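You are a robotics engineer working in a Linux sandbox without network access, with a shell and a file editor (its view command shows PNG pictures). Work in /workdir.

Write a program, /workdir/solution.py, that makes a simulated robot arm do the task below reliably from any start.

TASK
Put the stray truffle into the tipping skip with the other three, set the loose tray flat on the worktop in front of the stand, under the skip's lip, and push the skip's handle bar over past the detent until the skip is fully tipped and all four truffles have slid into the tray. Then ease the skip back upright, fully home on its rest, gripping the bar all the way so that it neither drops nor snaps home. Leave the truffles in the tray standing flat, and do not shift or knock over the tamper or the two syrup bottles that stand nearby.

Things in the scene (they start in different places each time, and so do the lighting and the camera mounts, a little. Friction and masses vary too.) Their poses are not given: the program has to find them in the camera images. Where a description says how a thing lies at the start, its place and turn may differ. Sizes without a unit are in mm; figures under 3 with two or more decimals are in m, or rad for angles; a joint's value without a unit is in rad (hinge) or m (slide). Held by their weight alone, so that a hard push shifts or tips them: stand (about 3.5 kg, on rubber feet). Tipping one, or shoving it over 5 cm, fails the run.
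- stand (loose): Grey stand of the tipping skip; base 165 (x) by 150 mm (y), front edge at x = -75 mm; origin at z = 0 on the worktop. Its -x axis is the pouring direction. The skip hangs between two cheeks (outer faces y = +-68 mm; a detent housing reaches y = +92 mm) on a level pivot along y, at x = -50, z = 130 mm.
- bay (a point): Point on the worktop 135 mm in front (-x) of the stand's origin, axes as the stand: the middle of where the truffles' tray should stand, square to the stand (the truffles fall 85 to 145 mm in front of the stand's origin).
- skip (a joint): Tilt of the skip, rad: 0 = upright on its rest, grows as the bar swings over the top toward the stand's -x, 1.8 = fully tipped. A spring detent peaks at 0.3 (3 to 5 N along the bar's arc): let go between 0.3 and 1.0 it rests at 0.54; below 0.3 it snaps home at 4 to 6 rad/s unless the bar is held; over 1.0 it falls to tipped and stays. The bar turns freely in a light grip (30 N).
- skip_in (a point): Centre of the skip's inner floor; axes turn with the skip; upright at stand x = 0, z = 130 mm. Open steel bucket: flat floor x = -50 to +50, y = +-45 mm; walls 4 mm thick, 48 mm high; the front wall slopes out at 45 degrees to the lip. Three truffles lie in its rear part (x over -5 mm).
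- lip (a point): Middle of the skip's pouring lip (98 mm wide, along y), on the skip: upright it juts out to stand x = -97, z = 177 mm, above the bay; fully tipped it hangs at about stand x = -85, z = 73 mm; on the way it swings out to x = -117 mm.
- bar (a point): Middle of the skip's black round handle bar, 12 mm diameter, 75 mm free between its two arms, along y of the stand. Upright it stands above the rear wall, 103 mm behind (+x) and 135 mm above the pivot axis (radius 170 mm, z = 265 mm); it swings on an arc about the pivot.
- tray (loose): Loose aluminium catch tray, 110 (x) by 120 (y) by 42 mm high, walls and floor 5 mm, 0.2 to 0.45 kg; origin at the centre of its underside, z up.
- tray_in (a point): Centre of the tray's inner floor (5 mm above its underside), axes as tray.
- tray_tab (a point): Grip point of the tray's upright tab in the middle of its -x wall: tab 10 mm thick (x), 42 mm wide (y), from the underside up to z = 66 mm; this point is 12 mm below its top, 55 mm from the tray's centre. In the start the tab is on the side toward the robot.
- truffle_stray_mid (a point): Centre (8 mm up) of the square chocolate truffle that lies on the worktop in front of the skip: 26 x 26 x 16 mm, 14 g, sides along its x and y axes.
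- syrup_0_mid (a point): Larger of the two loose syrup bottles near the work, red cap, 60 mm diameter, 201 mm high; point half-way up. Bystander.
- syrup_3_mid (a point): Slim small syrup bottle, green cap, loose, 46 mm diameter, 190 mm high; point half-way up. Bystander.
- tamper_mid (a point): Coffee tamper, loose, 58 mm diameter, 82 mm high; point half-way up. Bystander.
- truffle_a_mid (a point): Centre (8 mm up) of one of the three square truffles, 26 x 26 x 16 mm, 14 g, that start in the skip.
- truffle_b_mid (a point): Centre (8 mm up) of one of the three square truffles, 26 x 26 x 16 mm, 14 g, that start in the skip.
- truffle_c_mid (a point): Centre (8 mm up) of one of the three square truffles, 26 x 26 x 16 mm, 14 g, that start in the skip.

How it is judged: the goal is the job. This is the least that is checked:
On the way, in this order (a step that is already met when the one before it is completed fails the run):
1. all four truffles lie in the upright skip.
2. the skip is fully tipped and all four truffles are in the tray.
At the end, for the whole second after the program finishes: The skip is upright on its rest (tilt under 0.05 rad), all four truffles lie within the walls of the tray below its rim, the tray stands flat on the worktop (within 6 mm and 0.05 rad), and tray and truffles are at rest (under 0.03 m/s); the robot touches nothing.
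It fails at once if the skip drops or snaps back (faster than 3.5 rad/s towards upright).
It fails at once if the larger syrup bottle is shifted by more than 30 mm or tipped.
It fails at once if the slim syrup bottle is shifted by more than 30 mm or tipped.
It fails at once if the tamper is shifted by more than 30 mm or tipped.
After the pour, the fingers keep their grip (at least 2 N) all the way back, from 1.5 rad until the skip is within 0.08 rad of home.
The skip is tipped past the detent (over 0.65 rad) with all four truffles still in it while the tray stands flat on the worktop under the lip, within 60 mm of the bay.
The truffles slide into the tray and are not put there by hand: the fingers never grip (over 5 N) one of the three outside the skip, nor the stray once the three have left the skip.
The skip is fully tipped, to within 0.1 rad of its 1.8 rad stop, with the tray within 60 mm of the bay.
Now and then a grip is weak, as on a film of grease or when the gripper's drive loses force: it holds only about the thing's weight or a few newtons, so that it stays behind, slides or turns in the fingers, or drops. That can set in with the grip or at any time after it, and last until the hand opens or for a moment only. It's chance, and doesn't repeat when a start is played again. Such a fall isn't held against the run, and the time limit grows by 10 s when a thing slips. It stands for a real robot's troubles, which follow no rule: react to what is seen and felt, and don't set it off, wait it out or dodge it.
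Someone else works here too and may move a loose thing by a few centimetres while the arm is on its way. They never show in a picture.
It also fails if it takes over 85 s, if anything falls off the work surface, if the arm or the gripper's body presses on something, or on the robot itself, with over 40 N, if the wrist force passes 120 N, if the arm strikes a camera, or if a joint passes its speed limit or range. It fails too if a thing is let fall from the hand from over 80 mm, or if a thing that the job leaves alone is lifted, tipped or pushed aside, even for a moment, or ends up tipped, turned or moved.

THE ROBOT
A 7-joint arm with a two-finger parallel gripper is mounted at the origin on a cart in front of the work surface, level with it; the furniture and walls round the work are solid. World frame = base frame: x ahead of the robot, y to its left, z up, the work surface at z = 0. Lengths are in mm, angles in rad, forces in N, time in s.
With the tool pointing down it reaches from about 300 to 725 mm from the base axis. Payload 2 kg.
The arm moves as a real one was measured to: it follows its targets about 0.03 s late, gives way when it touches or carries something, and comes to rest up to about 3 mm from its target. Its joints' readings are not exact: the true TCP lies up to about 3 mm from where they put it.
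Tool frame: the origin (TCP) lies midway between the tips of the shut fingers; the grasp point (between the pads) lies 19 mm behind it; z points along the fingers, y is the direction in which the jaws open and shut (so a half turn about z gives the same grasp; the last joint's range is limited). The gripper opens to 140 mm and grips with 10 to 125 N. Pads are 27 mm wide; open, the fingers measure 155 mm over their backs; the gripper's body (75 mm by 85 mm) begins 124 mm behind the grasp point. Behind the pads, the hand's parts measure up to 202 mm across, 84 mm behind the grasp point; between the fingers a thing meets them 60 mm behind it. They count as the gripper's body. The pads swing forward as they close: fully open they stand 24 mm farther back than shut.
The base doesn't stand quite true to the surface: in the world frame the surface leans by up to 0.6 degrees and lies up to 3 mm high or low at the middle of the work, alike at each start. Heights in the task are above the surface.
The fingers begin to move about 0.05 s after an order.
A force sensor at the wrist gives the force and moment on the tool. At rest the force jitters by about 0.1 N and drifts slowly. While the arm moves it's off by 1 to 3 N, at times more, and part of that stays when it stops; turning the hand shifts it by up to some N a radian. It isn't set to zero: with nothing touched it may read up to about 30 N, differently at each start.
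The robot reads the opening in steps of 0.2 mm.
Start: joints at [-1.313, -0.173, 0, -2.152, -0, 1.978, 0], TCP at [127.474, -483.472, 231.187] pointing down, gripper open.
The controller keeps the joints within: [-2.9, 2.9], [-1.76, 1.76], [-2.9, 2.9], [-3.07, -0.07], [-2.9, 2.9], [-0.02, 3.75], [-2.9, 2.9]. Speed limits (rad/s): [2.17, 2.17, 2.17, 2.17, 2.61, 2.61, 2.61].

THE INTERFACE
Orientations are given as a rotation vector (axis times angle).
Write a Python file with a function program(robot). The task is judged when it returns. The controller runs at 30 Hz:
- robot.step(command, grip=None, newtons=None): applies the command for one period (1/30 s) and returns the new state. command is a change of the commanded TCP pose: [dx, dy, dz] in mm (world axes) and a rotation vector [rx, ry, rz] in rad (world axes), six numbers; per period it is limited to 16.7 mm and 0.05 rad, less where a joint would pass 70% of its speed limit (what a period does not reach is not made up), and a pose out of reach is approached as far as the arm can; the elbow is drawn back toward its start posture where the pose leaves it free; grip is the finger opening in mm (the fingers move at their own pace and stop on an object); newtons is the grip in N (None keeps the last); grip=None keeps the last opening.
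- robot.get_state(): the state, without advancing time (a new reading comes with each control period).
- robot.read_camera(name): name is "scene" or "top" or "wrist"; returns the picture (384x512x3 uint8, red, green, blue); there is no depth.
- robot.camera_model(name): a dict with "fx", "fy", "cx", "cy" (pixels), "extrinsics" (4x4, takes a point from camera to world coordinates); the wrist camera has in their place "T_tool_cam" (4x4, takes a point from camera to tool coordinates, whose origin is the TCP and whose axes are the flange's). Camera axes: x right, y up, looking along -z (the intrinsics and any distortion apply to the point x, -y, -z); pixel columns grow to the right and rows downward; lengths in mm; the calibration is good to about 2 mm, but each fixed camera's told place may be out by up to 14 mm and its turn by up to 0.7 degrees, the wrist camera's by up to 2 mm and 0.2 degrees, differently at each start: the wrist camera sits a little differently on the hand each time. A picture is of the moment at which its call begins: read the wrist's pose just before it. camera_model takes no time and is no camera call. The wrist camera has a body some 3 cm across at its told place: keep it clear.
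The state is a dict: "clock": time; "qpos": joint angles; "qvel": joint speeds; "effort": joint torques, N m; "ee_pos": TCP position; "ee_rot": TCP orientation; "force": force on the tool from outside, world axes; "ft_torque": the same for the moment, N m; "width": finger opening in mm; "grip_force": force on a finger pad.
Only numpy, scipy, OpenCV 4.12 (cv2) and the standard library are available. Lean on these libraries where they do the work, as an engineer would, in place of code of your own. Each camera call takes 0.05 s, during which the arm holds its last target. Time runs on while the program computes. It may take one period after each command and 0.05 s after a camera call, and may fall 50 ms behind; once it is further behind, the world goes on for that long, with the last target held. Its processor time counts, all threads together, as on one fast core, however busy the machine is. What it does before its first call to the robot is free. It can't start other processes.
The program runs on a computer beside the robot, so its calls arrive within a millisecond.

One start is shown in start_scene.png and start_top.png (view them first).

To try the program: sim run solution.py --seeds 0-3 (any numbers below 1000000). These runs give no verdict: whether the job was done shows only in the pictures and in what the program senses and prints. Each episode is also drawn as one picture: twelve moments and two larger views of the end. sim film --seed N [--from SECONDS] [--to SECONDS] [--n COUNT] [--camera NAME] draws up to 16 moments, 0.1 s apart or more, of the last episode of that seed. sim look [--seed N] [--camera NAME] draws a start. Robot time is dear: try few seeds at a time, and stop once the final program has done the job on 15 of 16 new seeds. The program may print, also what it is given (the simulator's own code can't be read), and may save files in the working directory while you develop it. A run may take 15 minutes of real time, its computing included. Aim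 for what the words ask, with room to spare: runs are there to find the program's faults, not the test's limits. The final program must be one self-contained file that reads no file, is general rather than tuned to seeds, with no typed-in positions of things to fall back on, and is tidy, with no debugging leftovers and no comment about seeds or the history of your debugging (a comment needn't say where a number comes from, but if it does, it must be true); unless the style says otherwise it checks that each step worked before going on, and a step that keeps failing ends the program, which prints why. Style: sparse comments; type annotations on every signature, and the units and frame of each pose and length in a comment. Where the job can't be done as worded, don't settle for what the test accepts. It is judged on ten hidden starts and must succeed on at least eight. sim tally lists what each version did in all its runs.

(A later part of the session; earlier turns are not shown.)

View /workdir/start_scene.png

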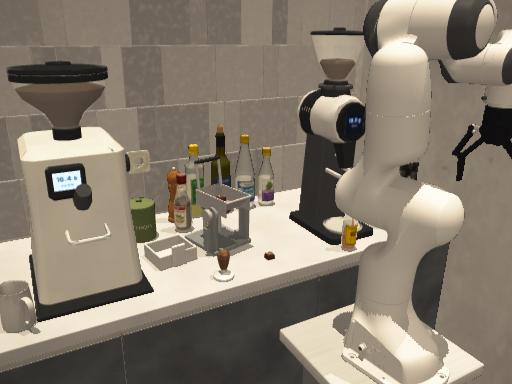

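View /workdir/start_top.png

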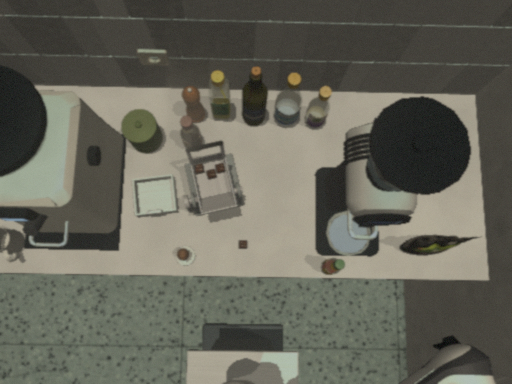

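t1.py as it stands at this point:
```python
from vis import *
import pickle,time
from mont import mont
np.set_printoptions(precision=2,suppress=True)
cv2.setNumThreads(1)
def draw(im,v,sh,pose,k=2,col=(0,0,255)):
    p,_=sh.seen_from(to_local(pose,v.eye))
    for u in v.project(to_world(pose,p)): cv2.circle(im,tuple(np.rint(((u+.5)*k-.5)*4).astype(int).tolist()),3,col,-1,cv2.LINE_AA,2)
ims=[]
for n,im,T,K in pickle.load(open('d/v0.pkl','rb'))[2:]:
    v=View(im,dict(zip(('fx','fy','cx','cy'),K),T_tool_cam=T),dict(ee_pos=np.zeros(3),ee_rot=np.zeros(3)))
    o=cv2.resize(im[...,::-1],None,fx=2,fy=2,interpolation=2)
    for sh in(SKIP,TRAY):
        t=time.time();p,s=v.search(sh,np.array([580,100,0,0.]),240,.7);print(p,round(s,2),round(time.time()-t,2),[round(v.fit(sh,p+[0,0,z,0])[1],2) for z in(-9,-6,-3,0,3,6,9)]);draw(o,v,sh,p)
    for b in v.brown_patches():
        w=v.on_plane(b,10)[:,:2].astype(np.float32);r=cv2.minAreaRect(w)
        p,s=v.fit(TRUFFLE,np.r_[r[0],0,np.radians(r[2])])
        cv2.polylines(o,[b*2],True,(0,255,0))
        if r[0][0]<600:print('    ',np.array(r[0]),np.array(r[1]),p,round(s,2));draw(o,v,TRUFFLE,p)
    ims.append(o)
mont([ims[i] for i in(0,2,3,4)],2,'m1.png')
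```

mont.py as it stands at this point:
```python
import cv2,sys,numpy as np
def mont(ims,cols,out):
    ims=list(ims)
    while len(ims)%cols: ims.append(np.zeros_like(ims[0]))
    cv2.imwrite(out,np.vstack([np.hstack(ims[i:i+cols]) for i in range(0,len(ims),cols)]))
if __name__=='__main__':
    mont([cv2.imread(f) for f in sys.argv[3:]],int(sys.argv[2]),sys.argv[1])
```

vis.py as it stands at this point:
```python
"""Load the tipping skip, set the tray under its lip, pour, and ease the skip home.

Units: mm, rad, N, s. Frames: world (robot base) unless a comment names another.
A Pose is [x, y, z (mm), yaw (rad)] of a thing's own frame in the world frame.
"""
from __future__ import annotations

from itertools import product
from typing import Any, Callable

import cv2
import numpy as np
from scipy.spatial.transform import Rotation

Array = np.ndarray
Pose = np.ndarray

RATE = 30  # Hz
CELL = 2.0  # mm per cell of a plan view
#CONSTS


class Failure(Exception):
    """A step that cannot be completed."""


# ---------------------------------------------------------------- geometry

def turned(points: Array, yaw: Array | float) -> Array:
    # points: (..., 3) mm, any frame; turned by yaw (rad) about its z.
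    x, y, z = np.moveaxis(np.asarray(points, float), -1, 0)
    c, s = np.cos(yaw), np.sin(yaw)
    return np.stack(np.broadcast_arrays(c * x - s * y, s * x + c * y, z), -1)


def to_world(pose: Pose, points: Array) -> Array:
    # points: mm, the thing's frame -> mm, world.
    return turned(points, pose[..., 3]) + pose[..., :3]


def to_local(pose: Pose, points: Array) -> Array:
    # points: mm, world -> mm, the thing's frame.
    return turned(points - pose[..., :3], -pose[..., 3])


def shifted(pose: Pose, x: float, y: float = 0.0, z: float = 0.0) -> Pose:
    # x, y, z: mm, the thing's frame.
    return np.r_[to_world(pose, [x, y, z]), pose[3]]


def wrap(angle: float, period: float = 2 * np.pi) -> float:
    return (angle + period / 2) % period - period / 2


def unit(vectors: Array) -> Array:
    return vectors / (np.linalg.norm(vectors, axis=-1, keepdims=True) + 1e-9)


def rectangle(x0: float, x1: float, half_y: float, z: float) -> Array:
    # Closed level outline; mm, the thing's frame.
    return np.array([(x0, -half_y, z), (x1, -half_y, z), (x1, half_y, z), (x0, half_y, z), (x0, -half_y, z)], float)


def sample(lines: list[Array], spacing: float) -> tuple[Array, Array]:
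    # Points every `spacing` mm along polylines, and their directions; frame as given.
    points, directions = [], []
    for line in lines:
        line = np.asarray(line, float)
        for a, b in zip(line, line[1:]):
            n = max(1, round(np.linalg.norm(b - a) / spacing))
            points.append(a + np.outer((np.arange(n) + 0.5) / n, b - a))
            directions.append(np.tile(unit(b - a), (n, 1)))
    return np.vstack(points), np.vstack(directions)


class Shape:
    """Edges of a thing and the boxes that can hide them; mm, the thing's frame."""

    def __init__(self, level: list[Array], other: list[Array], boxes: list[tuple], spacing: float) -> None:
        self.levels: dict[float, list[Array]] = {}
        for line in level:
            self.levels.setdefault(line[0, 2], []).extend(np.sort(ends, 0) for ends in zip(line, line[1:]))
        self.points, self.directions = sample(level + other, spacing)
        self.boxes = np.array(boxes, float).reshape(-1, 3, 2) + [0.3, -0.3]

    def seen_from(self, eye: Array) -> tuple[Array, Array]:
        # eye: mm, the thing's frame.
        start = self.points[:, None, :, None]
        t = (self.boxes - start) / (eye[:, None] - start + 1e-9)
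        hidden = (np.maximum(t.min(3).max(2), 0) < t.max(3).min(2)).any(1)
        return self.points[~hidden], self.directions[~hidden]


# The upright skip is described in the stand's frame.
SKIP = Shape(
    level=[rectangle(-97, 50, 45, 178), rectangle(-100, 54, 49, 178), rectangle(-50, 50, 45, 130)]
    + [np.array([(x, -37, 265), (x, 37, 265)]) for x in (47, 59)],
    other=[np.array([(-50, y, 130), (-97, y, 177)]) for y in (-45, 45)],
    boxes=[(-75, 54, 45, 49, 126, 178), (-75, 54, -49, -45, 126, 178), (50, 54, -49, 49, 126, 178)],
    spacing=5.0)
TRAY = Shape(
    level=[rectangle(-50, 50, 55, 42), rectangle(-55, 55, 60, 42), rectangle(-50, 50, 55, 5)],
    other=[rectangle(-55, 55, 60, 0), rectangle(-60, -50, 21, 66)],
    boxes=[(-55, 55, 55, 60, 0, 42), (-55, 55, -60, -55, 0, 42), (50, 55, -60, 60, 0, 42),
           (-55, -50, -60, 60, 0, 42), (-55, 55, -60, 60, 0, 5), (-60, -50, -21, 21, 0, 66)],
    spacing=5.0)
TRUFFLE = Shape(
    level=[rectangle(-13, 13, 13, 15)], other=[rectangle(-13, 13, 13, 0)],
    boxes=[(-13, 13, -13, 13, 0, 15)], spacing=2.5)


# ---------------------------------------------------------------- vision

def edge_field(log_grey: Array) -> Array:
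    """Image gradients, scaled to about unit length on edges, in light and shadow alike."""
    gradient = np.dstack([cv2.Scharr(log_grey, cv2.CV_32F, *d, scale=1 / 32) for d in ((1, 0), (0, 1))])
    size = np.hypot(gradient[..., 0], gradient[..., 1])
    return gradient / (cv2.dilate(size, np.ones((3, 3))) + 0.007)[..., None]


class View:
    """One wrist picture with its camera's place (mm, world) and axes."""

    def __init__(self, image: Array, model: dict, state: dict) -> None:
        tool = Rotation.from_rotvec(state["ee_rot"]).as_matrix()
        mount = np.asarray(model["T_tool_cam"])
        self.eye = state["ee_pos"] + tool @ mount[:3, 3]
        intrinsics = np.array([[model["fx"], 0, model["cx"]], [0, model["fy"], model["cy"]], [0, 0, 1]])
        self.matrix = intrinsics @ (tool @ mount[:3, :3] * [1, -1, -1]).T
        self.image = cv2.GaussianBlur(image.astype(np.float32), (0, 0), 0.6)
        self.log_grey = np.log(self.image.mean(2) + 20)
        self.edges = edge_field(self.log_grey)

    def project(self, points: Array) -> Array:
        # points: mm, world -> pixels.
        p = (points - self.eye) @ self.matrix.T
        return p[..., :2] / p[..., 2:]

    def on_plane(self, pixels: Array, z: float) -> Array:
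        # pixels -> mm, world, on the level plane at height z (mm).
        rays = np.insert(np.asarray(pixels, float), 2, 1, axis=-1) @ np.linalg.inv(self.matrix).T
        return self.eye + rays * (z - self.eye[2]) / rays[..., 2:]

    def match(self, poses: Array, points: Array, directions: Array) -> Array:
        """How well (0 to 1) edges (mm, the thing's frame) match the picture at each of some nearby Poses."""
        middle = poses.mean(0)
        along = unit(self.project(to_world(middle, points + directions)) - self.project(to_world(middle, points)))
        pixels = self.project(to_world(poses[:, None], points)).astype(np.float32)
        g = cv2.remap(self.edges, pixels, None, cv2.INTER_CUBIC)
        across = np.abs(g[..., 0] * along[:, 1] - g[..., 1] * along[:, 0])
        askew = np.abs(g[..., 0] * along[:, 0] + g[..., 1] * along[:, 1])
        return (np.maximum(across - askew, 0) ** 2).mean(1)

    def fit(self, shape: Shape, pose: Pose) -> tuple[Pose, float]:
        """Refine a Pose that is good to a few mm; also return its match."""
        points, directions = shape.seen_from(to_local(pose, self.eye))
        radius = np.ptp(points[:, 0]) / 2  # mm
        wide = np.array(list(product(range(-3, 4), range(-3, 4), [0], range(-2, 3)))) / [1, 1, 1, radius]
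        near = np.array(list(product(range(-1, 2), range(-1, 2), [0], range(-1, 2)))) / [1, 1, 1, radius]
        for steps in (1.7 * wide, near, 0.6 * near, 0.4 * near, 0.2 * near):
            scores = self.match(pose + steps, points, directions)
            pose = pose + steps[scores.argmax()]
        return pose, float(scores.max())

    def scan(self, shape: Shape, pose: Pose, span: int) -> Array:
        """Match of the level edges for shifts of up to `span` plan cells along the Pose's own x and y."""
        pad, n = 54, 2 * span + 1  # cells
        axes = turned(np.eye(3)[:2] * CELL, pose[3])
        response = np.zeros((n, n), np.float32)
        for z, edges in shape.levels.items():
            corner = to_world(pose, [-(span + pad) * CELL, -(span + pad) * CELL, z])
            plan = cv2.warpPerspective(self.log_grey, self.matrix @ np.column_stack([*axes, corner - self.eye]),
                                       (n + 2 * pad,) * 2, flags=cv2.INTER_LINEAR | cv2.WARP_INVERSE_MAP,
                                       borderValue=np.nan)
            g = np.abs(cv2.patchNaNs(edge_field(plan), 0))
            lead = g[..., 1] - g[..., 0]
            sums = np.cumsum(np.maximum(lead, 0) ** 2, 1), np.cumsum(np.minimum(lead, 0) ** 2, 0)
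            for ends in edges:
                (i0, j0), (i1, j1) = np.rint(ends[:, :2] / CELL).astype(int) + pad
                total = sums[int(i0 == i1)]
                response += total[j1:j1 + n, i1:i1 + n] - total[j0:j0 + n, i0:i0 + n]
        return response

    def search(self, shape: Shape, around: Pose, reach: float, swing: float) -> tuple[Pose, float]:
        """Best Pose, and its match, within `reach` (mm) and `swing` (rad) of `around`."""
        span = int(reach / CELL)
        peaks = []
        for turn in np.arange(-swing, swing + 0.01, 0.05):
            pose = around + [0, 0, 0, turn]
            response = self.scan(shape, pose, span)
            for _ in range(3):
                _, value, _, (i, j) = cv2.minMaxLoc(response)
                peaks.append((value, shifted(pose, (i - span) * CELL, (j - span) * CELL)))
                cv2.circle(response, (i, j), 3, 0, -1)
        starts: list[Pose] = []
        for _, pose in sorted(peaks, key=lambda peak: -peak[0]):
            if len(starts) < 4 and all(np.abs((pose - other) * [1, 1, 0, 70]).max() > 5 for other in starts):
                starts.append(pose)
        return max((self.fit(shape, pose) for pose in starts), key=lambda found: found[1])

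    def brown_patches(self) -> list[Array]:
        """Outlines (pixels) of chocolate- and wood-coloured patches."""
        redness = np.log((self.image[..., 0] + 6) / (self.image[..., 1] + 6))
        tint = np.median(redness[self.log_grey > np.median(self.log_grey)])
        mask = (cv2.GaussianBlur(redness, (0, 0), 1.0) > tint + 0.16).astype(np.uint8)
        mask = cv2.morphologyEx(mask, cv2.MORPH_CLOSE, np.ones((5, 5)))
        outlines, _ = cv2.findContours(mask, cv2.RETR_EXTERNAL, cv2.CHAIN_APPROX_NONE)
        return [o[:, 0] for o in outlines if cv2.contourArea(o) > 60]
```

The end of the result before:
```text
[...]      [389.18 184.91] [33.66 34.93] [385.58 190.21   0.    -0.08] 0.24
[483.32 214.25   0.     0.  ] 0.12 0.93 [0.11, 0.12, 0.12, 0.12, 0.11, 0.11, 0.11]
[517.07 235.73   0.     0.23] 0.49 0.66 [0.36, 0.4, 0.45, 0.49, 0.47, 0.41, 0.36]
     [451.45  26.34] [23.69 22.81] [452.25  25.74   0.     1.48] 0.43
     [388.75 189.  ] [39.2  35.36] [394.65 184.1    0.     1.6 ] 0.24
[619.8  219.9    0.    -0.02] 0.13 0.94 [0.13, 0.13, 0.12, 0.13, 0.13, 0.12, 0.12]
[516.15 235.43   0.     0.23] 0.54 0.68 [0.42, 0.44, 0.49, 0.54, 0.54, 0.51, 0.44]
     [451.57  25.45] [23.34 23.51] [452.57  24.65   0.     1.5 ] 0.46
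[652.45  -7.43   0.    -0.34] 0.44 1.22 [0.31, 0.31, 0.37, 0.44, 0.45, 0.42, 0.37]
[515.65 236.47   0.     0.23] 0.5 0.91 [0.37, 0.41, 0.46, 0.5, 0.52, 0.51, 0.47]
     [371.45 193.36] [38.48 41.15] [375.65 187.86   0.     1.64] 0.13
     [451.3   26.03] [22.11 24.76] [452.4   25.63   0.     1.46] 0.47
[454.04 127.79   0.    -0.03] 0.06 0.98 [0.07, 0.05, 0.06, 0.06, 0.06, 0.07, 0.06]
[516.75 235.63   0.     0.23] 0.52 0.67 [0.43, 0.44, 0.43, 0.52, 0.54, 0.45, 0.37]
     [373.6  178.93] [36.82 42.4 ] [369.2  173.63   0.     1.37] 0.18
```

```bash
cd /workdir; cat > t2.py <<'E'
exec(open('t1.py').read().split('ims=[]')[0])
n,im,T,K=pickle.load(open('d/v0.pkl','rb'))[4]
v=View(im,dict(zip(('fx','fy','cx','cy'),K),T_tool_cam=T),dict(ee_pos=np.zeros(3),ee_rot=np.zeros(3)))
p,s=v.fit(SKIP,np.array([652.5,-7.5,0,-.34]));print(p,s)
print(v.search(SKIP,p+[10,10,0,.12],60,.3))
r=v.scan(SKIP,p,120);print(r[120,120],cv2.minMaxLoc(r))
o=cv2.resize(im[...,::-1],None,fx=2,fy=2,interpolation=2);draw(o,v,SKIP,p)
e=cv2.resize(np.dstack([np.abs(v.edges)*255,np.zeros((384,512))]).astype(np.uint8),None,fx=2,fy=2)
cv2.imwrite('m1.png',np.hstack([o,e]))
import cProfile;cProfile.run('v.search(SKIP,p,200,.6)',sort='tottime')
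E
python3 t2.py | head -20
```

View /workdir/m1.png

```text
[653.3   -7.7    0.    -0.34] 0.41184610452150644
(array([653.23,  -7.63,   0.  ,  -0.34]), 0.4108982076166865)
250.62956 (0.0, 277.089111328125, (0, 0), (120, 119))
         17214 function calls in 0.655 seconds

   Ordered by: internal time

   ncalls  tottime  percall  cumtime  percall filename:lineno(function)
       75    0.162    0.002    0.209    0.003 vis.py:114(edge_field)
       75    0.135    0.002    0.135    0.002 {warpPerspective}
      150    0.099    0.001    0.099    0.001 {method 'cumsum' of 'numpy.ndarray' objects}
       25    0.077    0.003    0.547    0.022 vis.py:165(scan)
       60    0.027    0.000    0.027    0.000 vis.py:134(project)
      150    0.022    0.000    0.022    0.000 {Scharr}
       20    0.020    0.001    0.020    0.001 {remap}
      239    0.014    0.000    0.038    0.000 vis.py:29(turned)
       75    0.012    0.000    0.013    0.000 _shape_base_impl.py:676(dstack)
      210    0.010    0.000    0.045    0.000 vis.py:36(to_world)
       75    0.010    0.000    0.010    0.000 {dilate}
       20    0.009    0.000    0.085    0.004 vis.py:144(match)
```

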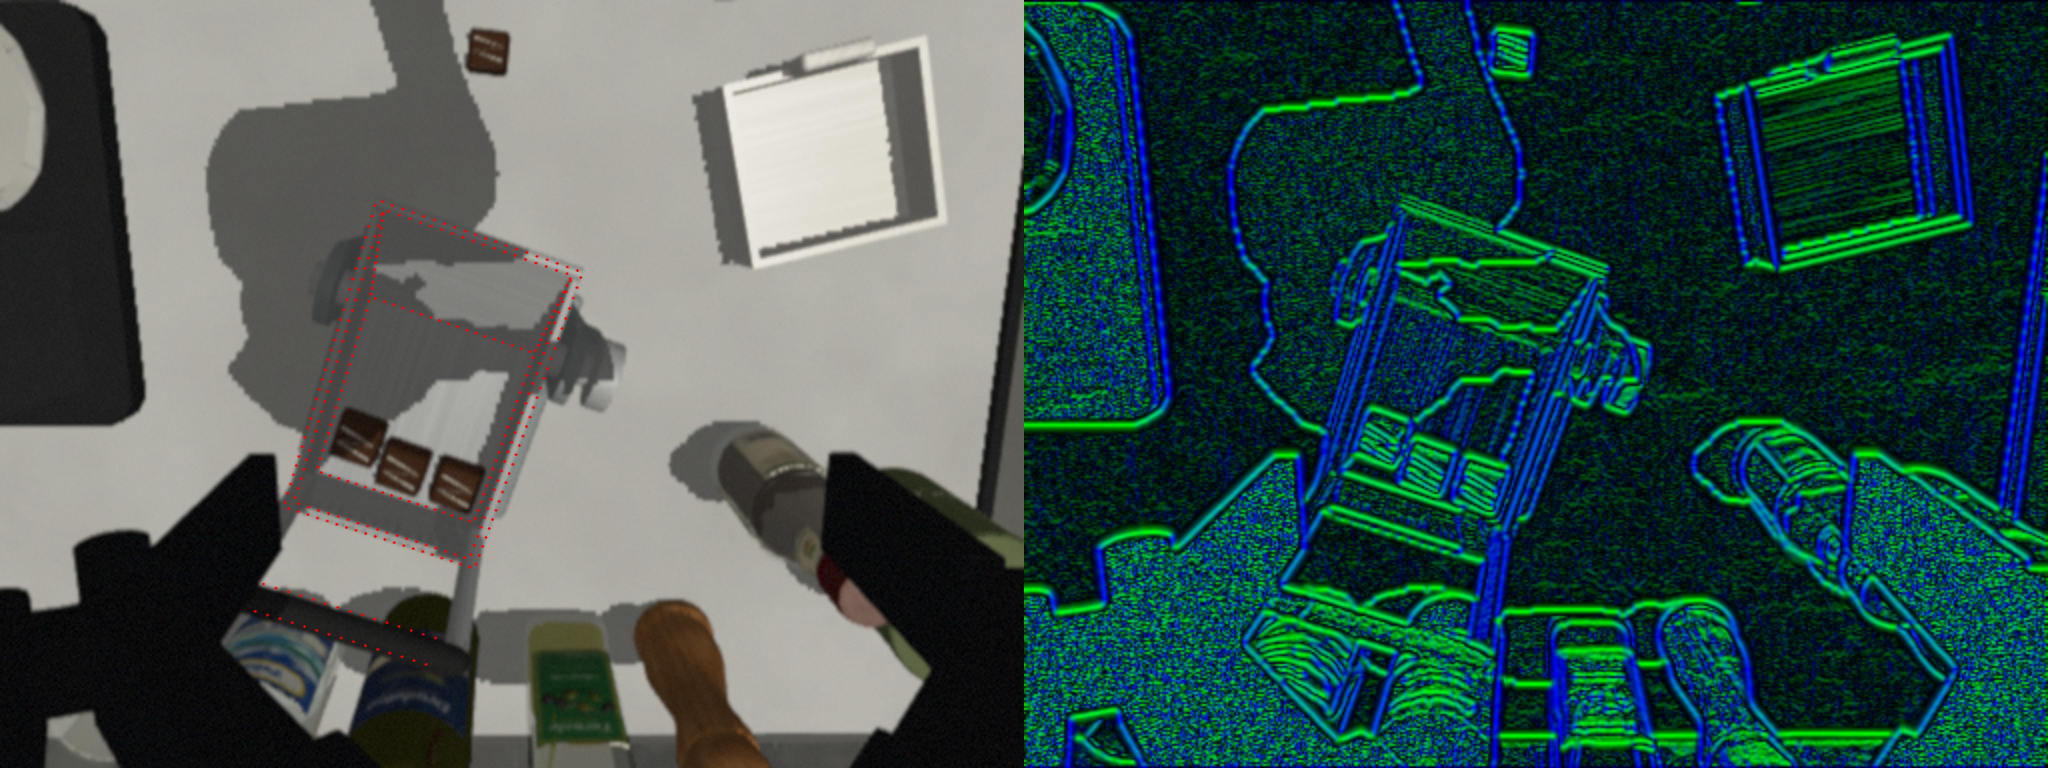

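```bash
cd /workdir; python3 - <<'E'
s=open('vis.py').read()
s=s.replace("log_grey","grey").replace("np.log(self.image.mean(2) + 20)","self.image.mean(2)").replace("+ 0.007)","+ 0.8)")
s=s.replace("np.abs(cv2.patchNaNs(edge_field(plan), 0))","np.abs(edge_field(plan))")
s=s.replace('''    gradient = np.dstack([cv2.Scharr(grey, cv2.CV_32F, *d, scale=1 / 32) for d in ((1, 0), (0, 1))])
    size = np.hypot(gradient[..., 0], gradient[..., 1])
    return gradient / (cv2.dilate(size, np.ones((3, 3))) + 0.8)[..., None]
''','''    gx, gy = (cv2.patchNaNs(cv2.Scharr(grey, cv2.CV_32F, *d, scale=1 / 32), 0) for d in ((1, 0), (0, 1)))
    scale = cv2.dilate(cv2.magnitude(gx, gy), np.ones((3, 3))) + 0.8
    return cv2.merge([gx / scale, gy / scale])
''')
open('vis.py','w').write(s)
E
python3 t1.py | grep -v '^   '
cat > rest.txt <<'E'


def brown_things(view: View, stand: Pose) -> tuple[list[Pose], list[Array]]:
    """Truffles (Poses) and tamper-like knobs (mm, world) on the worktop in front of the stand."""
    truffles, knobs = [], []
    for outline in view.brown_patches():
        middle, sides, degrees = cv2.minAreaRect(view.on_plane(outline, stand[2] + 12)[:, :2].astype(np.float32))
        pose = np.r_[middle, stand[2], np.radians(degrees)]
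        x, y, _ = to_local(stand, pose[:3])
        in_skip = np.abs(to_local(stand, view.on_plane(outline.mean(0), stand[2] + 142))[:2]).max() < 52
        if in_skip or x > 60 or np.hypot(x, y) > 450 or min(sides) < 15 or max(sides) > 75:
            continue
        pose, match = view.fit(TRUFFLE, pose)
        if min(sides) < 30 and max(sides) < 36 and match > 0.22:
            truffles.append((match, pose))
        elif 29 < min(sides) < 48 and max(sides) < 1.6 * min(sides):
            knobs.append(view.on_plane(outline.mean(0), stand[2] + 62))
    return [pose for _, pose in sorted(truffles, key=lambda found: -found[0])], knobs


def chocolate_area(view: View, pose: Pose, region: Array) -> float:
    # Brown area (mm^2) within a level outline given in mm in the frame of `pose`.
    region = to_world(pose, region)
    area = 0.0
    for outline in view.brown_patches():
        flat = view.on_plane(outline, region[0, 2])[:, :2].astype(np.float32)
        if cv2.pointPolygonTest(region[:, :2].astype(np.float32), flat.mean(0).tolist(), False) > 0:
            area += cv2.contourArea(flat)
    return area


# ---------------------------------------------------------------- planning

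def tray_gap(poses: Array, discs: Array) -> Array:
    # Least gap (mm) from the tray at each Pose to discs given as [x, y, z, radius], mm, world.
    local = to_local(poses[..., None, :], discs[:, :3])
    excess = np.abs(local[..., :2]) - [55, 60]
    walls = np.linalg.norm(np.maximum(excess, 0), axis=-1) + np.minimum(excess.max(-1), 0)
    finger = np.linalg.norm(local[..., :2] - [-65, 0], axis=-1) - 22
    return (np.minimum(walls, finger) - discs[:, 3]).min(-1)


def tray_route(start: Pose, goal: Pose, discs: Array) -> tuple[Pose, float]:
    """A via Pose for the tray, and by how much (mm) the route falls short of the wanted gap to the discs."""
    back, aside, turn = np.array(list(product(np.arange(-120, 61, 15), np.linspace(0, 1, 6), (0, 0.5, 1)))).T
    vias = start + np.outer(aside, goal - start)
    vias[:, 0] = np.clip(vias[:, 0] + back, min(start[0], goal[0]) - 30, max(start[0], goal[0]) + 50)
    vias[:, 3] = start[3] + turn * (goal[3] - start[3])
    t = np.linspace(0, 1, 12)[:, None]
    paths = np.concatenate([start + t * (vias - start)[:, None], goal + t * (vias - goal)[:, None]], 1)
    wanted = np.full(paths.shape[:2], 22.0)
    for end in (start, goal):
        wanted = np.minimum(wanted, tray_gap(end, discs) + 0.15 * np.linalg.norm((paths - end)[..., :2], axis=-1))
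    shortfall = np.maximum(wanted - tray_gap(paths, discs), 0).max(1)
    length = sum(np.linalg.norm((vias - end) * [1, 1, 0, 60], axis=1) for end in (start, goal))
    best = np.argmin(length + 25 * shortfall)
    return vias[best], float(shortfall[best])


def hand(yaw: float, lean: float = 0.0, heading: float = 0.0) -> Rotation:
    """Tool pointing down, its x at `yaw`, its tips leaning by `lean` toward `heading`; rad, world."""
    return Rotation.from_rotvec(turned([0, -lean, 0], heading)) * Rotation.from_euler("xz", [np.pi, yaw])


def on_bar(stand: Pose, tilt: float) -> tuple[Array, Rotation]:
    # TCP position (mm, world) and orientation that hold the bar at the skip's tilt (rad).
    angle = tilt + BAR_ANGLE
    bar = to_world(stand, PIVOT + BAR_RADIUS * np.array([-np.sin(angle), 0, np.cos(angle)]))
    rot = hand(stand[3] + np.pi / 2, BAR_LEAN, stand[3])
    return bar + rot.apply([0, 0, BAR_DEPTH]), rot


# ---------------------------------------------------------------- motion

def eased(seconds: float) -> Array:
    return 0.5 - 0.5 * np.cos(np.linspace(0, np.pi, int(seconds * RATE) + 2)[1:])


class Arm:
    """Keeps the commanded TCP pose: pos in mm and rot, world."""

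    def __init__(self, robot: Any) -> None:
        self.robot = robot
        self.state = robot.get_state()
        self.pos = np.array(self.state["ee_pos"], float)
        self.rot = Rotation.from_rotvec(self.state["ee_rot"])
        self.forces = [self.state["force"]]
        self.zero = self.state["force"]

    def tick(self, pos: Array, rot: Rotation, grip: float | None = None, newtons: float | None = None) -> None:
        # pos: mm, world; grip: mm.
        self.state = self.robot.step(np.r_[pos - self.pos, (rot * self.rot.inv()).as_rotvec()], grip, newtons)
        self.pos, self.rot = np.array(pos, float), rot
        self.forces = self.forces[-2:] + [self.state["force"]]

    def wait(self, seconds: float) -> None:
        for _ in range(round(seconds * RATE)):
            self.tick(self.pos, self.rot)

    def force(self) -> Array:
        # N, world, since the last tare.
        return np.mean(self.forces, 0) - self.zero

    def tare(self) -> None:
        self.zero = np.mean(self.forces, 0)

    def move(self, pos: Array, rot: Rotation | None = None, speed: float = 260.0,
             until: Callable[[], bool] | None = None) -> bool:
        """Go straight to pos (mm, world) at a mean speed (mm/s); True if `until` stopped it."""
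        start, start_rot = self.pos, self.rot
        turn = np.zeros(3) if rot is None else (rot * start_rot.inv()).as_rotvec()
        distance = np.linalg.norm(pos - start)
        for t in eased(max(distance / speed, np.sqrt(distance / 350), np.linalg.norm(turn) / 0.85, 0.2)):
            self.tick(start + t * (pos - start), Rotation.from_rotvec(t * turn) * start_rot)
            if until is not None and until():
                return True
        return False

    def rise(self, z: float) -> None:
        # z: mm, world.
        if self.pos[2] < z:
            self.move(np.r_[self.pos[:2], z])

    def lower(self, z: float, touch: float, speed: float = 22.0) -> bool:
        """Creep down to z (mm, world) at `speed` (mm/s); True if it met `touch` newtons first."""
        while self.force()[2] < touch:
            if self.pos[2] <= z:
                return False
            self.tick(self.pos - [0, 0, speed / RATE], self.rot)
        return True

    def settle(self) -> None:
        """Come to rest in free space and take up what the arm fell short by."""
        self.wait(0.2)
        goal, goal_rot = self.pos, self.rot
        rot = Rotation.from_rotvec(self.state["ee_rot"])
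        if np.linalg.norm(goal - self.state["ee_pos"]) > 4 or (goal_rot * rot.inv()).magnitude() > 0.02:
            self.pos, self.rot = self.state["ee_pos"], rot
            self.move(goal, goal_rot)
            self.wait(0.2)

    def fingers(self, opening: float, newtons: float | None = None) -> None:
        """Order an opening (mm) and wait until the fingers stop."""
        self.tick(self.pos, self.rot, opening, newtons)
        widths = []
        while len(widths) < 6 or (np.ptp(widths[-4:]) > 0.3 and len(widths) < 2 * RATE):
            self.tick(self.pos, self.rot)
            widths.append(self.state["width"])

    def preshape(self, opening: float) -> None:
        # opening: mm.
        self.tick(self.pos, self.rot, opening)

    def holds(self, thickness: float, newtons: float) -> bool:
        # thickness: mm.
        return abs(self.state["width"] - thickness) < 4.5 and self.state["grip_force"] > newtons

    def look(self) -> View:
        self.settle()
        state = self.robot.get_state()
        return View(self.robot.read_camera("wrist"), self.robot.camera_model("wrist"), state)


# ---------------------------------------------------------------- the job

class Job:
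    """stand and tray are Poses; knobs are tamper positions, mm, world."""

    def __init__(self, robot: Any) -> None:
        self.arm = Arm(robot)
        self.stand: Pose
        self.tray: Pose
        self.knobs: list[Array] = []
        self.strays: list[Pose] = []

    def survey(self) -> View:
        arm = self.arm
        arm.rise(min(CLEAR_Z, arm.pos[2] + 120))
        arm.preshape(140)
        for offset in SURVEY_OFFSETS:
            arm.move(SURVEY + offset, hand(0.0, 0.08), 330)
            view = arm.look()
            middle = np.r_[view.on_plane([256, 170], 0.0), 0.0]
            stand, stand_match = view.search(SKIP, middle, 220, 0.6)
            tray, tray_match = view.search(TRAY, middle, 260, 0.8)
            if min(stand_match, tray_match) > GOOD_MATCH:
                self.stand, self.tray = stand, tray
                self.note_brown_things(view)
                return view
        raise Failure("cannot find the upright skip and the flat tray in the pictures")

    def note_brown_things(self, view: View) -> None:
        self.strays, knobs = brown_things(view, self.stand)
        self.knobs = knobs + [old for old in self.knobs if all(np.linalg.norm(old - new) > 80 for new in knobs)]

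    def look_at_skip(self, turn: float) -> View:
        """Update the stand's Pose from above it, the hand turned by `turn` (rad) to it."""
        for x, y in ((0, 0), (-25, 25), (-25, -25)):  # mm, stand frame
            yaw = self.stand[3]
            self.arm.move(to_world(self.stand, [x, y, CLEAR_Z]), hand(yaw + turn, 0.12, yaw))
            view = self.arm.look()
            pose, match = view.search(SKIP, self.stand, 60, 0.25)
            if match > GOOD_MATCH:
                self.stand = pose
                return view
        raise Failure("cannot see the skip upright")

    def track_tray(self, height: float) -> bool:
        """Hover `height` mm over the worktop above the tab until the tray is seen right there."""
        for _ in range(3):
            self.arm.move(to_world(self.tray, [TAB_X, 0, height]), hand(self.tray[3] + np.pi / 2))
            view = self.arm.look()
            pose, match = view.search(TRAY, self.tray, 70, 0.4)
            if match < GOOD_MATCH:
                return False
            change = np.abs((pose - self.tray) * [1, 1, 0, 60]).max()  # mm
            self.tray = pose
            self.note_brown_things(view)
            if change < 6:
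                return True
        return False

    def jaw_yaw(self, truffle: Pose) -> float:
        """Hand yaw (rad, world) square to the truffle that keeps the fingers clear and turns least."""
        nearest = self.stand[3] + wrap(truffle[3] - self.stand[3], np.pi / 2)

        def cost(yaw: float) -> float:
            backs = to_world(np.r_[truffle[:3], yaw], [(0, -45, 0), (0, 45, 0)])
            gaps = [np.linalg.norm((backs - knob)[:, :2], axis=1).min() - TAMPER_RADIUS for knob in self.knobs]
            gaps.append(tray_gap(self.tray, np.c_[backs, [0, 0]]))
            return abs(yaw - self.stand[3]) + 0.2 * max(0.0, 28 - min(gaps))

        return min((nearest, nearest - np.pi / 2, nearest + np.pi / 2), key=cost)

    def pick_stray(self) -> float | None:
        """Grip the stray; return the TCP's height (mm) above its underside, or None."""
        arm, truffle = self.arm, self.strays[0]
        arm.preshape(56)
        heights = [120, 30]  # mm above the worktop
        for _ in range(6):
            arm.move(truffle[:3] + [0, 0, heights[0]], hand(self.jaw_yaw(truffle)))
            self.note_brown_things(arm.look())
            if not self.strays:
                return None
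            change, truffle = np.linalg.norm((self.strays[0] - truffle)[:2]), self.strays[0]
            if change > 8:
                heights = [120, 30]
                arm.rise(heights[0])
            elif heights.pop(0) == 30:
                break
        else:
            return None
        arm.tare()
        if arm.move(truffle[:3] + [0, 0, 8], hand(self.jaw_yaw(truffle)), 45, lambda: arm.force()[2] > 8):
            return None
        if not arm.lower(truffle[2] - 14, 4):
            return None
        floor = arm.state["ee_pos"][2] + 2.5  # mm, world; the tips stand 2.5 mm back at this opening
        arm.move(np.r_[arm.pos[:2], floor + 2.5])
        arm.fingers(0, TRUFFLE_GRIP)
        return arm.state["ee_pos"][2] - floor if arm.holds(26, TRUFFLE_GRIP / 2) else None

    def put_stray_in(self, grip_height: float) -> bool:
        # grip_height: mm, TCP above the truffle's underside.
        arm = self.arm

        def lost() -> bool:
            return arm.state["width"] < 12

        if arm.move(np.r_[arm.pos[:2], 230], hand(self.stand[3]), until=lost):
            return False
        self.look_at_skip(0.0)
        if lost():
            return False
        rot = hand(self.stand[3])
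        arm.move(to_world(self.stand, [DROP_X, 0, CLEAR_Z - 20]), rot)
        arm.tare()
        floor = to_world(self.stand, [DROP_X, 0, 130 + grip_height])
        if not arm.move(floor + [0, 0, 10], speed=130, until=lambda: arm.force()[2] > 8):
            arm.wait(0.15)
            arm.tare()
            arm.lower(floor[2] - 7, 2.5)
        arm.move(arm.pos + [0, 0, 1.5])
        arm.fingers(40)
        arm.rise(CLEAR_Z - 20)
        arm.preshape(140)
        return self.skip_is_loaded(self.look_at_skip(np.pi / 4))

    def skip_is_loaded(self, view: View) -> bool:
        return chocolate_area(view, self.stand, SKIP_INSIDE) > 3.5 * TRUFFLE_AREA

    def load_skip(self) -> None:
        for _ in range(TRIES):
            grip_height = self.pick_stray() if self.strays else None
            if grip_height is None:
                self.arm.fingers(56)
            elif self.put_stray_in(grip_height):
                return
            print("The stray truffle is not seen in the skip; looking again.")
            view = self.survey()
            if not self.strays and self.skip_is_loaded(view):
                return
        raise Failure("could not put the stray truffle into the skip")

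    def tray_is_in_bay(self) -> bool:
        x, y, _ = to_local(self.stand, self.tray[:3])
        return abs(x - BAY_X) < 7 and abs(y) < 8 and abs(wrap(self.tray[3] - self.stand[3])) < 0.1

    def carry_tray(self) -> None:
        """From above the tab, take the tray to the bay; set it down early if it slips or meets something."""
        arm, start = self.arm, self.tray
        bay = shifted(self.stand, BAY_X)
        before_bay = shifted(bay, -10)
        outline = to_world(self.stand, sample([STAND_OUTLINE], 14)[0])
        stand_discs = np.c_[outline, np.full(len(outline), 3)]
        via, shortfall = tray_route(
            start, before_bay, np.vstack([stand_discs] + [np.r_[knob, TAMPER_RADIUS] for knob in self.knobs]))
        lift = LOW_LIFT
        if shortfall > 10 or not self.knobs:
            via, lift = tray_route(start, before_bay, stand_discs)[0], HIGH_LIFT

        def trouble() -> bool:
            return not arm.holds(10, TRAY_GRIP / 4) or np.linalg.norm(arm.force()[:2]) > 9

        def bring(pose: Pose, height: float, speed: float) -> bool:
            # height: mm, underside above the worktop; speed: mm/s.
            target = to_world(pose, [TAB_X, 0, TAB_TCP_Z + height])
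            return not arm.move(target, hand(pose[3] + np.pi / 2), speed, trouble)

        arm.wait(0.1)
        arm.tare()
        if arm.move(to_world(start, [TAB_X, 0, TAB_TCP_Z]), hand(start[3] + np.pi / 2), 70,
                    lambda: arm.force()[2] > 8):
            return
        arm.fingers(0, TRAY_GRIP)
        if (bring(start, lift, 120) and bring(via, lift, 170) and bring(before_bay, lift, 170)
                and (lift == LOW_LIFT or bring(before_bay, LOW_LIFT, 100))):
            bring(bay, 9, 40)
        arm.wait(0.15)
        arm.lower(start[2] + TAB_TCP_Z + 12, 3, 70)
        arm.lower(start[2] + TAB_TCP_Z - 8, 3)
        arm.fingers(30)

    def set_tray(self) -> None:
        arm = self.arm
        for attempt in range(TRIES + 1):
            arm.preshape(100)
            if not self.track_tray(215):
                self.survey()
                continue
            if self.tray_is_in_bay():
                return
            if attempt:
                print("The tray is not in the bay yet.")
            arm.preshape(44)
            if attempt < TRIES and self.track_tray(100):
                self.carry_tray()
            arm.rise(215)
        raise Failure("could not set the tray in the bay")

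    def grip_bar(self) -> bool:
        arm = self.arm
        pos, rot = on_bar(self.stand, 0.0)
        arm.preshape(45)
        arm.move(pos - rot.apply([0, 0, 55]), rot)
        arm.fingers(45)
        arm.tare()
        if not arm.move(pos, speed=70, until=lambda: np.linalg.norm(arm.force()) > 7):
            arm.settle()
            arm.tare()
            arm.fingers(0, BAR_GRIP)
        return arm.holds(12, BAR_GRIP / 2)

    def leave_bar(self) -> None:
        self.arm.fingers(45)
        self.arm.move(self.arm.pos - self.arm.rot.apply([0, 0, 60]))
        self.arm.preshape(140)

    def swing(self, start: float, end: float) -> None:
        arm = self.arm
        for t in eased(abs(end - start) / 0.33):
            tilt = start + t * (end - start)
            pos, rot = on_bar(self.stand, tilt)
            radial = turned([-np.sin(tilt + BAR_ANGLE), 0, np.cos(tilt + BAR_ANGLE)], self.stand[3])
            axial = turned([0, 1, 0], self.stand[3])
            push = np.array([radial, axial]) @ arm.force()
            self.give += 0.06 * (push - np.clip(push, -1.5, 1.5))
            arm.tick(pos + self.give @ [radial, axial], rot)
            LOG.append((arm.state["clock"], tilt, *push, np.cross(radial, axial) @ arm.force(), *self.give))
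            if np.linalg.norm(arm.force()) > 16:
                raise Failure("jam")

    def pour(self) -> None:
        self.arm.preshape(140)
        self.look_at_skip(np.pi / 2)
        print(self.grip_bar())
        self.give = np.zeros(2)
        self.arm.look()
        self.swing(0, 1.78)
        self.arm.look()
        self.swing(1.78, 0)
        self.arm.look()
        self.leave_bar()
        self.look_at_skip(np.pi / 2)


def program(robot: Any) -> None:
    cv2.setNumThreads(1)
    job = Job(robot)
    try:
        job.arm.move(TUCKED, hand(-0.6), 230)
        job.survey()
        job.load_skip()
        job.set_tray()
        job.pour()
        print("Done.")
    except Failure as failure:
        print(f"Stopped: {failure}.")
E
python3 - <<'E'
s=open('vis.py').read().replace('#CONSTS\n','''TRIES = 4
GOOD_MATCH = 0.24

# TCP stations; mm, world.
TUCKED = np.array([300.0, -170.0, 370.0])
SURVEY = np.array([540.0, 80.0, 400.0])
SURVEY_OFFSETS = ((0, 0, 0), (20, -50, -20), (-20, 60, -20))
CLEAR_Z = 305.0

# Stand frame; mm.
PIVOT = np.array([-50.0, 0.0, 130.0])
BAR_RADIUS = float(np.hypot(103, 135))
BAR_ANGLE = -float(np.arctan2(103, 135))  # rad from the vertical, skip upright
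BAY_X = -136.0
DROP_X = -31.0
STAND_OUTLINE = np.array([(90, 75, 0), (-10, 75, 0), (-25, 92, 0), (-75, 92, 0), (-75, -75, 0), (0, -75, 0)])

# Tray frame; mm.
TAB_X = -55.0
TAB_TCP_Z = 30.0

LOW_LIFT, HIGH_LIFT = 18.0, 100.0  # mm, tray above the worktop: round or over the tamper
TAMPER_RADIUS = 29.0  # mm
TRUFFLE_AREA = 580.0  # mm^2 that show brown from above
BAR_DEPTH = 22.0  # mm behind the TCP, tool frame
BAR_LEAN = 0.25  # rad
TRUFFLE_GRIP, TRAY_GRIP, BAR_GRIP = 20.0, 80.0, 30.0  # N
''')
open('solution.py','w').write(s+open('rest.txt').read())
E
cat > tail.txt <<'E'

LOG=[]
def _instrument():
    import pickle,os,traceback,time
    g=globals();real=g['program'];D=dict(states=[],views=[],fits=[],ev=[],log=LOG)
    np.set_printoptions(precision=2,suppress=True,linewidth=200)
    class R:
        def __init__(s,r):s.r=r
        def step(s,*a):
            st=s.r.step(*a);D['states'].append((st,a));return st
        def get_state(s):return s.r.get_state()
        def camera_model(s,n):return s.r.camera_model(n)
        def read_camera(s,n):
            st=s.r.get_state();im=s.r.read_camera(n);D['views'].append((im,s.r.camera_model(n),st));return im
    def ev(*a):
        D['ev'].append('%5.1f '%(D['states'][-1][0]['clock'] if D['states'] else 0)+' '.join(str(x).replace('array','') for x in a))
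    def wrapf(o,n,show):
        f=o[n] if isinstance(o,dict) else getattr(o,n)
        def w(*a,**k):
            r=f(*a,**k);ev(n,show(a,r));return r
        if isinstance(o,dict):o[n]=w
        else:setattr(o,n,w)
    def sh(a,r):
        nm='SKIP' if a[1] is SKIP else 'TRAY';D['fits'].append((len(D['views'])-1,nm,r[0]));return f"v{len(D['views'])-1} {nm} {r[0]} {r[1]:.2f}"
    wrapf(View,'search',sh)
    for n in('brown_things','chocolate_area','tray_route'):wrapf(g,n,lambda a,r:r)
    wrapf(Arm,'lower',lambda a,r:(r,a[0].state['ee_pos'],a[0].force()))
    wrapf(Arm,'fingers',lambda a,r:(a[1],round(a[0].state['width'],1),round(a[0].state['grip_force'],1),a[0].force()))
    wrapf(Job,'swing',lambda a,r:(a[1:],r,getattr(a[0],'tilt',0)))
    def p(robot):
        try:real(R(robot))
        except Exception:print(traceback.format_exc())
        finally:
            k='%d'%(robot.camera_model('wrist')['fx']*1000%100000);print('log',k);pickle.dump(D,open(f'd/r{k}.pkl','wb'))
    g['program']=p
_instrument()
E
cat > run.sh <<'E'
cat solution.py tail.txt > dev.py; sim run dev.py --seeds $1 | tee out.txt
awk '/^seed [0-9]+:/{s=$2;sub(":","",s)} /^ +log /{system("mv d/r"$2".pkl d/s"s".pkl")}' out.txt
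E
cat > show.py <<'E'
import sys,pickle;from solution import *;from mont import mont
D=pickle.load(open(f'd/s{sys.argv[1]}.pkl','rb'))
print('\n'.join(D['ev']))
ims=[]
for i,(im,m,st) in enumerate(D['views']):
    o=im[...,::-1].copy()
    if 'T_tool_cam' in m:
      v=View(im,m,st)
      for j,nm,p in D['fits']:
        if j==i:
            for u in v.project(to_world(p,globals()[nm].seen_from(to_local(p,v.eye))[0])):cv2.circle(o,tuple(np.rint(u).astype(int).tolist()),0,(0,0,255),-1)
      cv2.polylines(o,v.brown_patches(),True,(0,255,0))
    cv2.putText(o,f"v{i} {st['clock']:.1f}",(5,20),0,.6,(0,255,255),2);ims.append(o)
mont(ims,4,'m1.png')
E
bash run.sh 0; python3 show.py 0
```

View /workdir/m1.png

```text
[652.63  -7.92   0.    -0.34] 0.48 1.02 [0.37, 0.36, 0.42, 0.48, 0.47, 0.41, 0.35]
[516.73 235.15   0.     0.23] 0.55 0.85 [0.46, 0.5, 0.53, 0.55, 0.54, 0.51, 0.46]
[474.58 175.48   0.     0.23] 0.17 0.72 [0.19, 0.21, 0.18, 0.17, 0.16, 0.16, 0.16]
[517.14 235.96   0.     0.23] 0.52 0.54 [0.37, 0.42, 0.48, 0.52, 0.5, 0.42, 0.37]
[653.43  -7.72   0.    -0.34] 0.41 0.75 [0.31, 0.3, 0.34, 0.41, 0.42, 0.37, 0.34]
[516.29 235.57   0.     0.23] 0.58 0.53 [0.45, 0.46, 0.52, 0.58, 0.59, 0.54, 0.46]
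[652.43  -7.45   0.    -0.34] 0.43 0.87 [0.31, 0.31, 0.37, 0.43, 0.45, 0.42, 0.37]
[515.62 236.88   0.     0.23] 0.54 0.58 [0.39, 0.43, 0.49, 0.54, 0.56, 0.55, 0.49]
[498.55 193.2    0.     0.23] 0.16 0.8 [0.19, 0.16, 0.16, 0.16, 0.16, 0.15, 0.14]
[516.75 235.83   0.     0.23] 0.53 0.59 [0.45, 0.42, 0.44, 0.54, 0.56, 0.47, 0.39]
seed 0: ran (14.87 s, 0.39 s of it while the program computed)
  peaks (forces smoothed over 0.04 s; joint_speed as a share of its limit): {'wrist_N': 6.91, 'joint_speed': 0.61}
  printed:
    Traceback (most recent call last):
      File "/workdir/dev.py", line 683, in p
        try:real(R(robot))
            ~~~~^^^^^^^^^^
      File "/workdir/dev.py", line 647, in program
        job.load_skip()
        ~~~~~~~~~~~~~^^
      File "/workdir/dev.py", line 531, in load_skip
        elif self.put_stray_in(grip_height):
             ~~~~~~~~~~~~~~~~~^^^^^^^^^^^^^
      File "/workdir/dev.py", line 521, in put_stray_in
        return self.skip_is_loaded(self.look_at_skip(np.pi / 4))
               ~~~~~~~~~~~~~~~~~~~^^^^^^^^^^^^^^^^^^^^^^^^^^^^^^
      File "/workdir/dev.py", line 524, in skip_is_loaded
        return chocolate_area(view, self.stand, SKIP_INSIDE) > 3.5 * TRUFFLE_AREA
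                                                ^^^^^^^^^^^
    NameError: name 'SKIP_INSIDE' is not defined
    
    log 9185
seed 0 drawn, picture: /workdir/pics/film_3_0.png
1 run
  3.0 search v0 SKIP [652.51  -7.93   0.    -0.34] 0.48
  3.0 search v0 TRAY [516.48 235.12   0.     0.23] 0.54
  3.0 brown_things ([([451.07,  25.33,   0.  ,   1.47])], [([391.62, 175.71,  62.  ])])
  4.7 brown_things ([([450.47,  27.58,   0.  ,   1.47])], [([393.64, 176.79,  62.  ])])
  5.5 brown_things ([([453.54,  27.41,   0.  ,   1.47])], [])
  6.5 lower (True, ([452.2 ,  25.71,  -0.22]), ([-1.71,  0.17,  4.92]))
  7.0 fingers (0, 23.2, 19.5, ([ 0.04,  0.45, -0.19]))
  8.9 search v3 SKIP [653.41  -7.73   0.    -0.34] 0.43
 11.1 lower (True, ([623.17,   0.21, 134.74]), ([-0.53,  0.05,  3.3 ]))
 11.6 fingers (40, 40.1, 0.0, ([-0.02, -0.01, -0.  ]))
 13.5 search v4 SKIP [653.52  -6.84   0.    -0.34] 0.41
```

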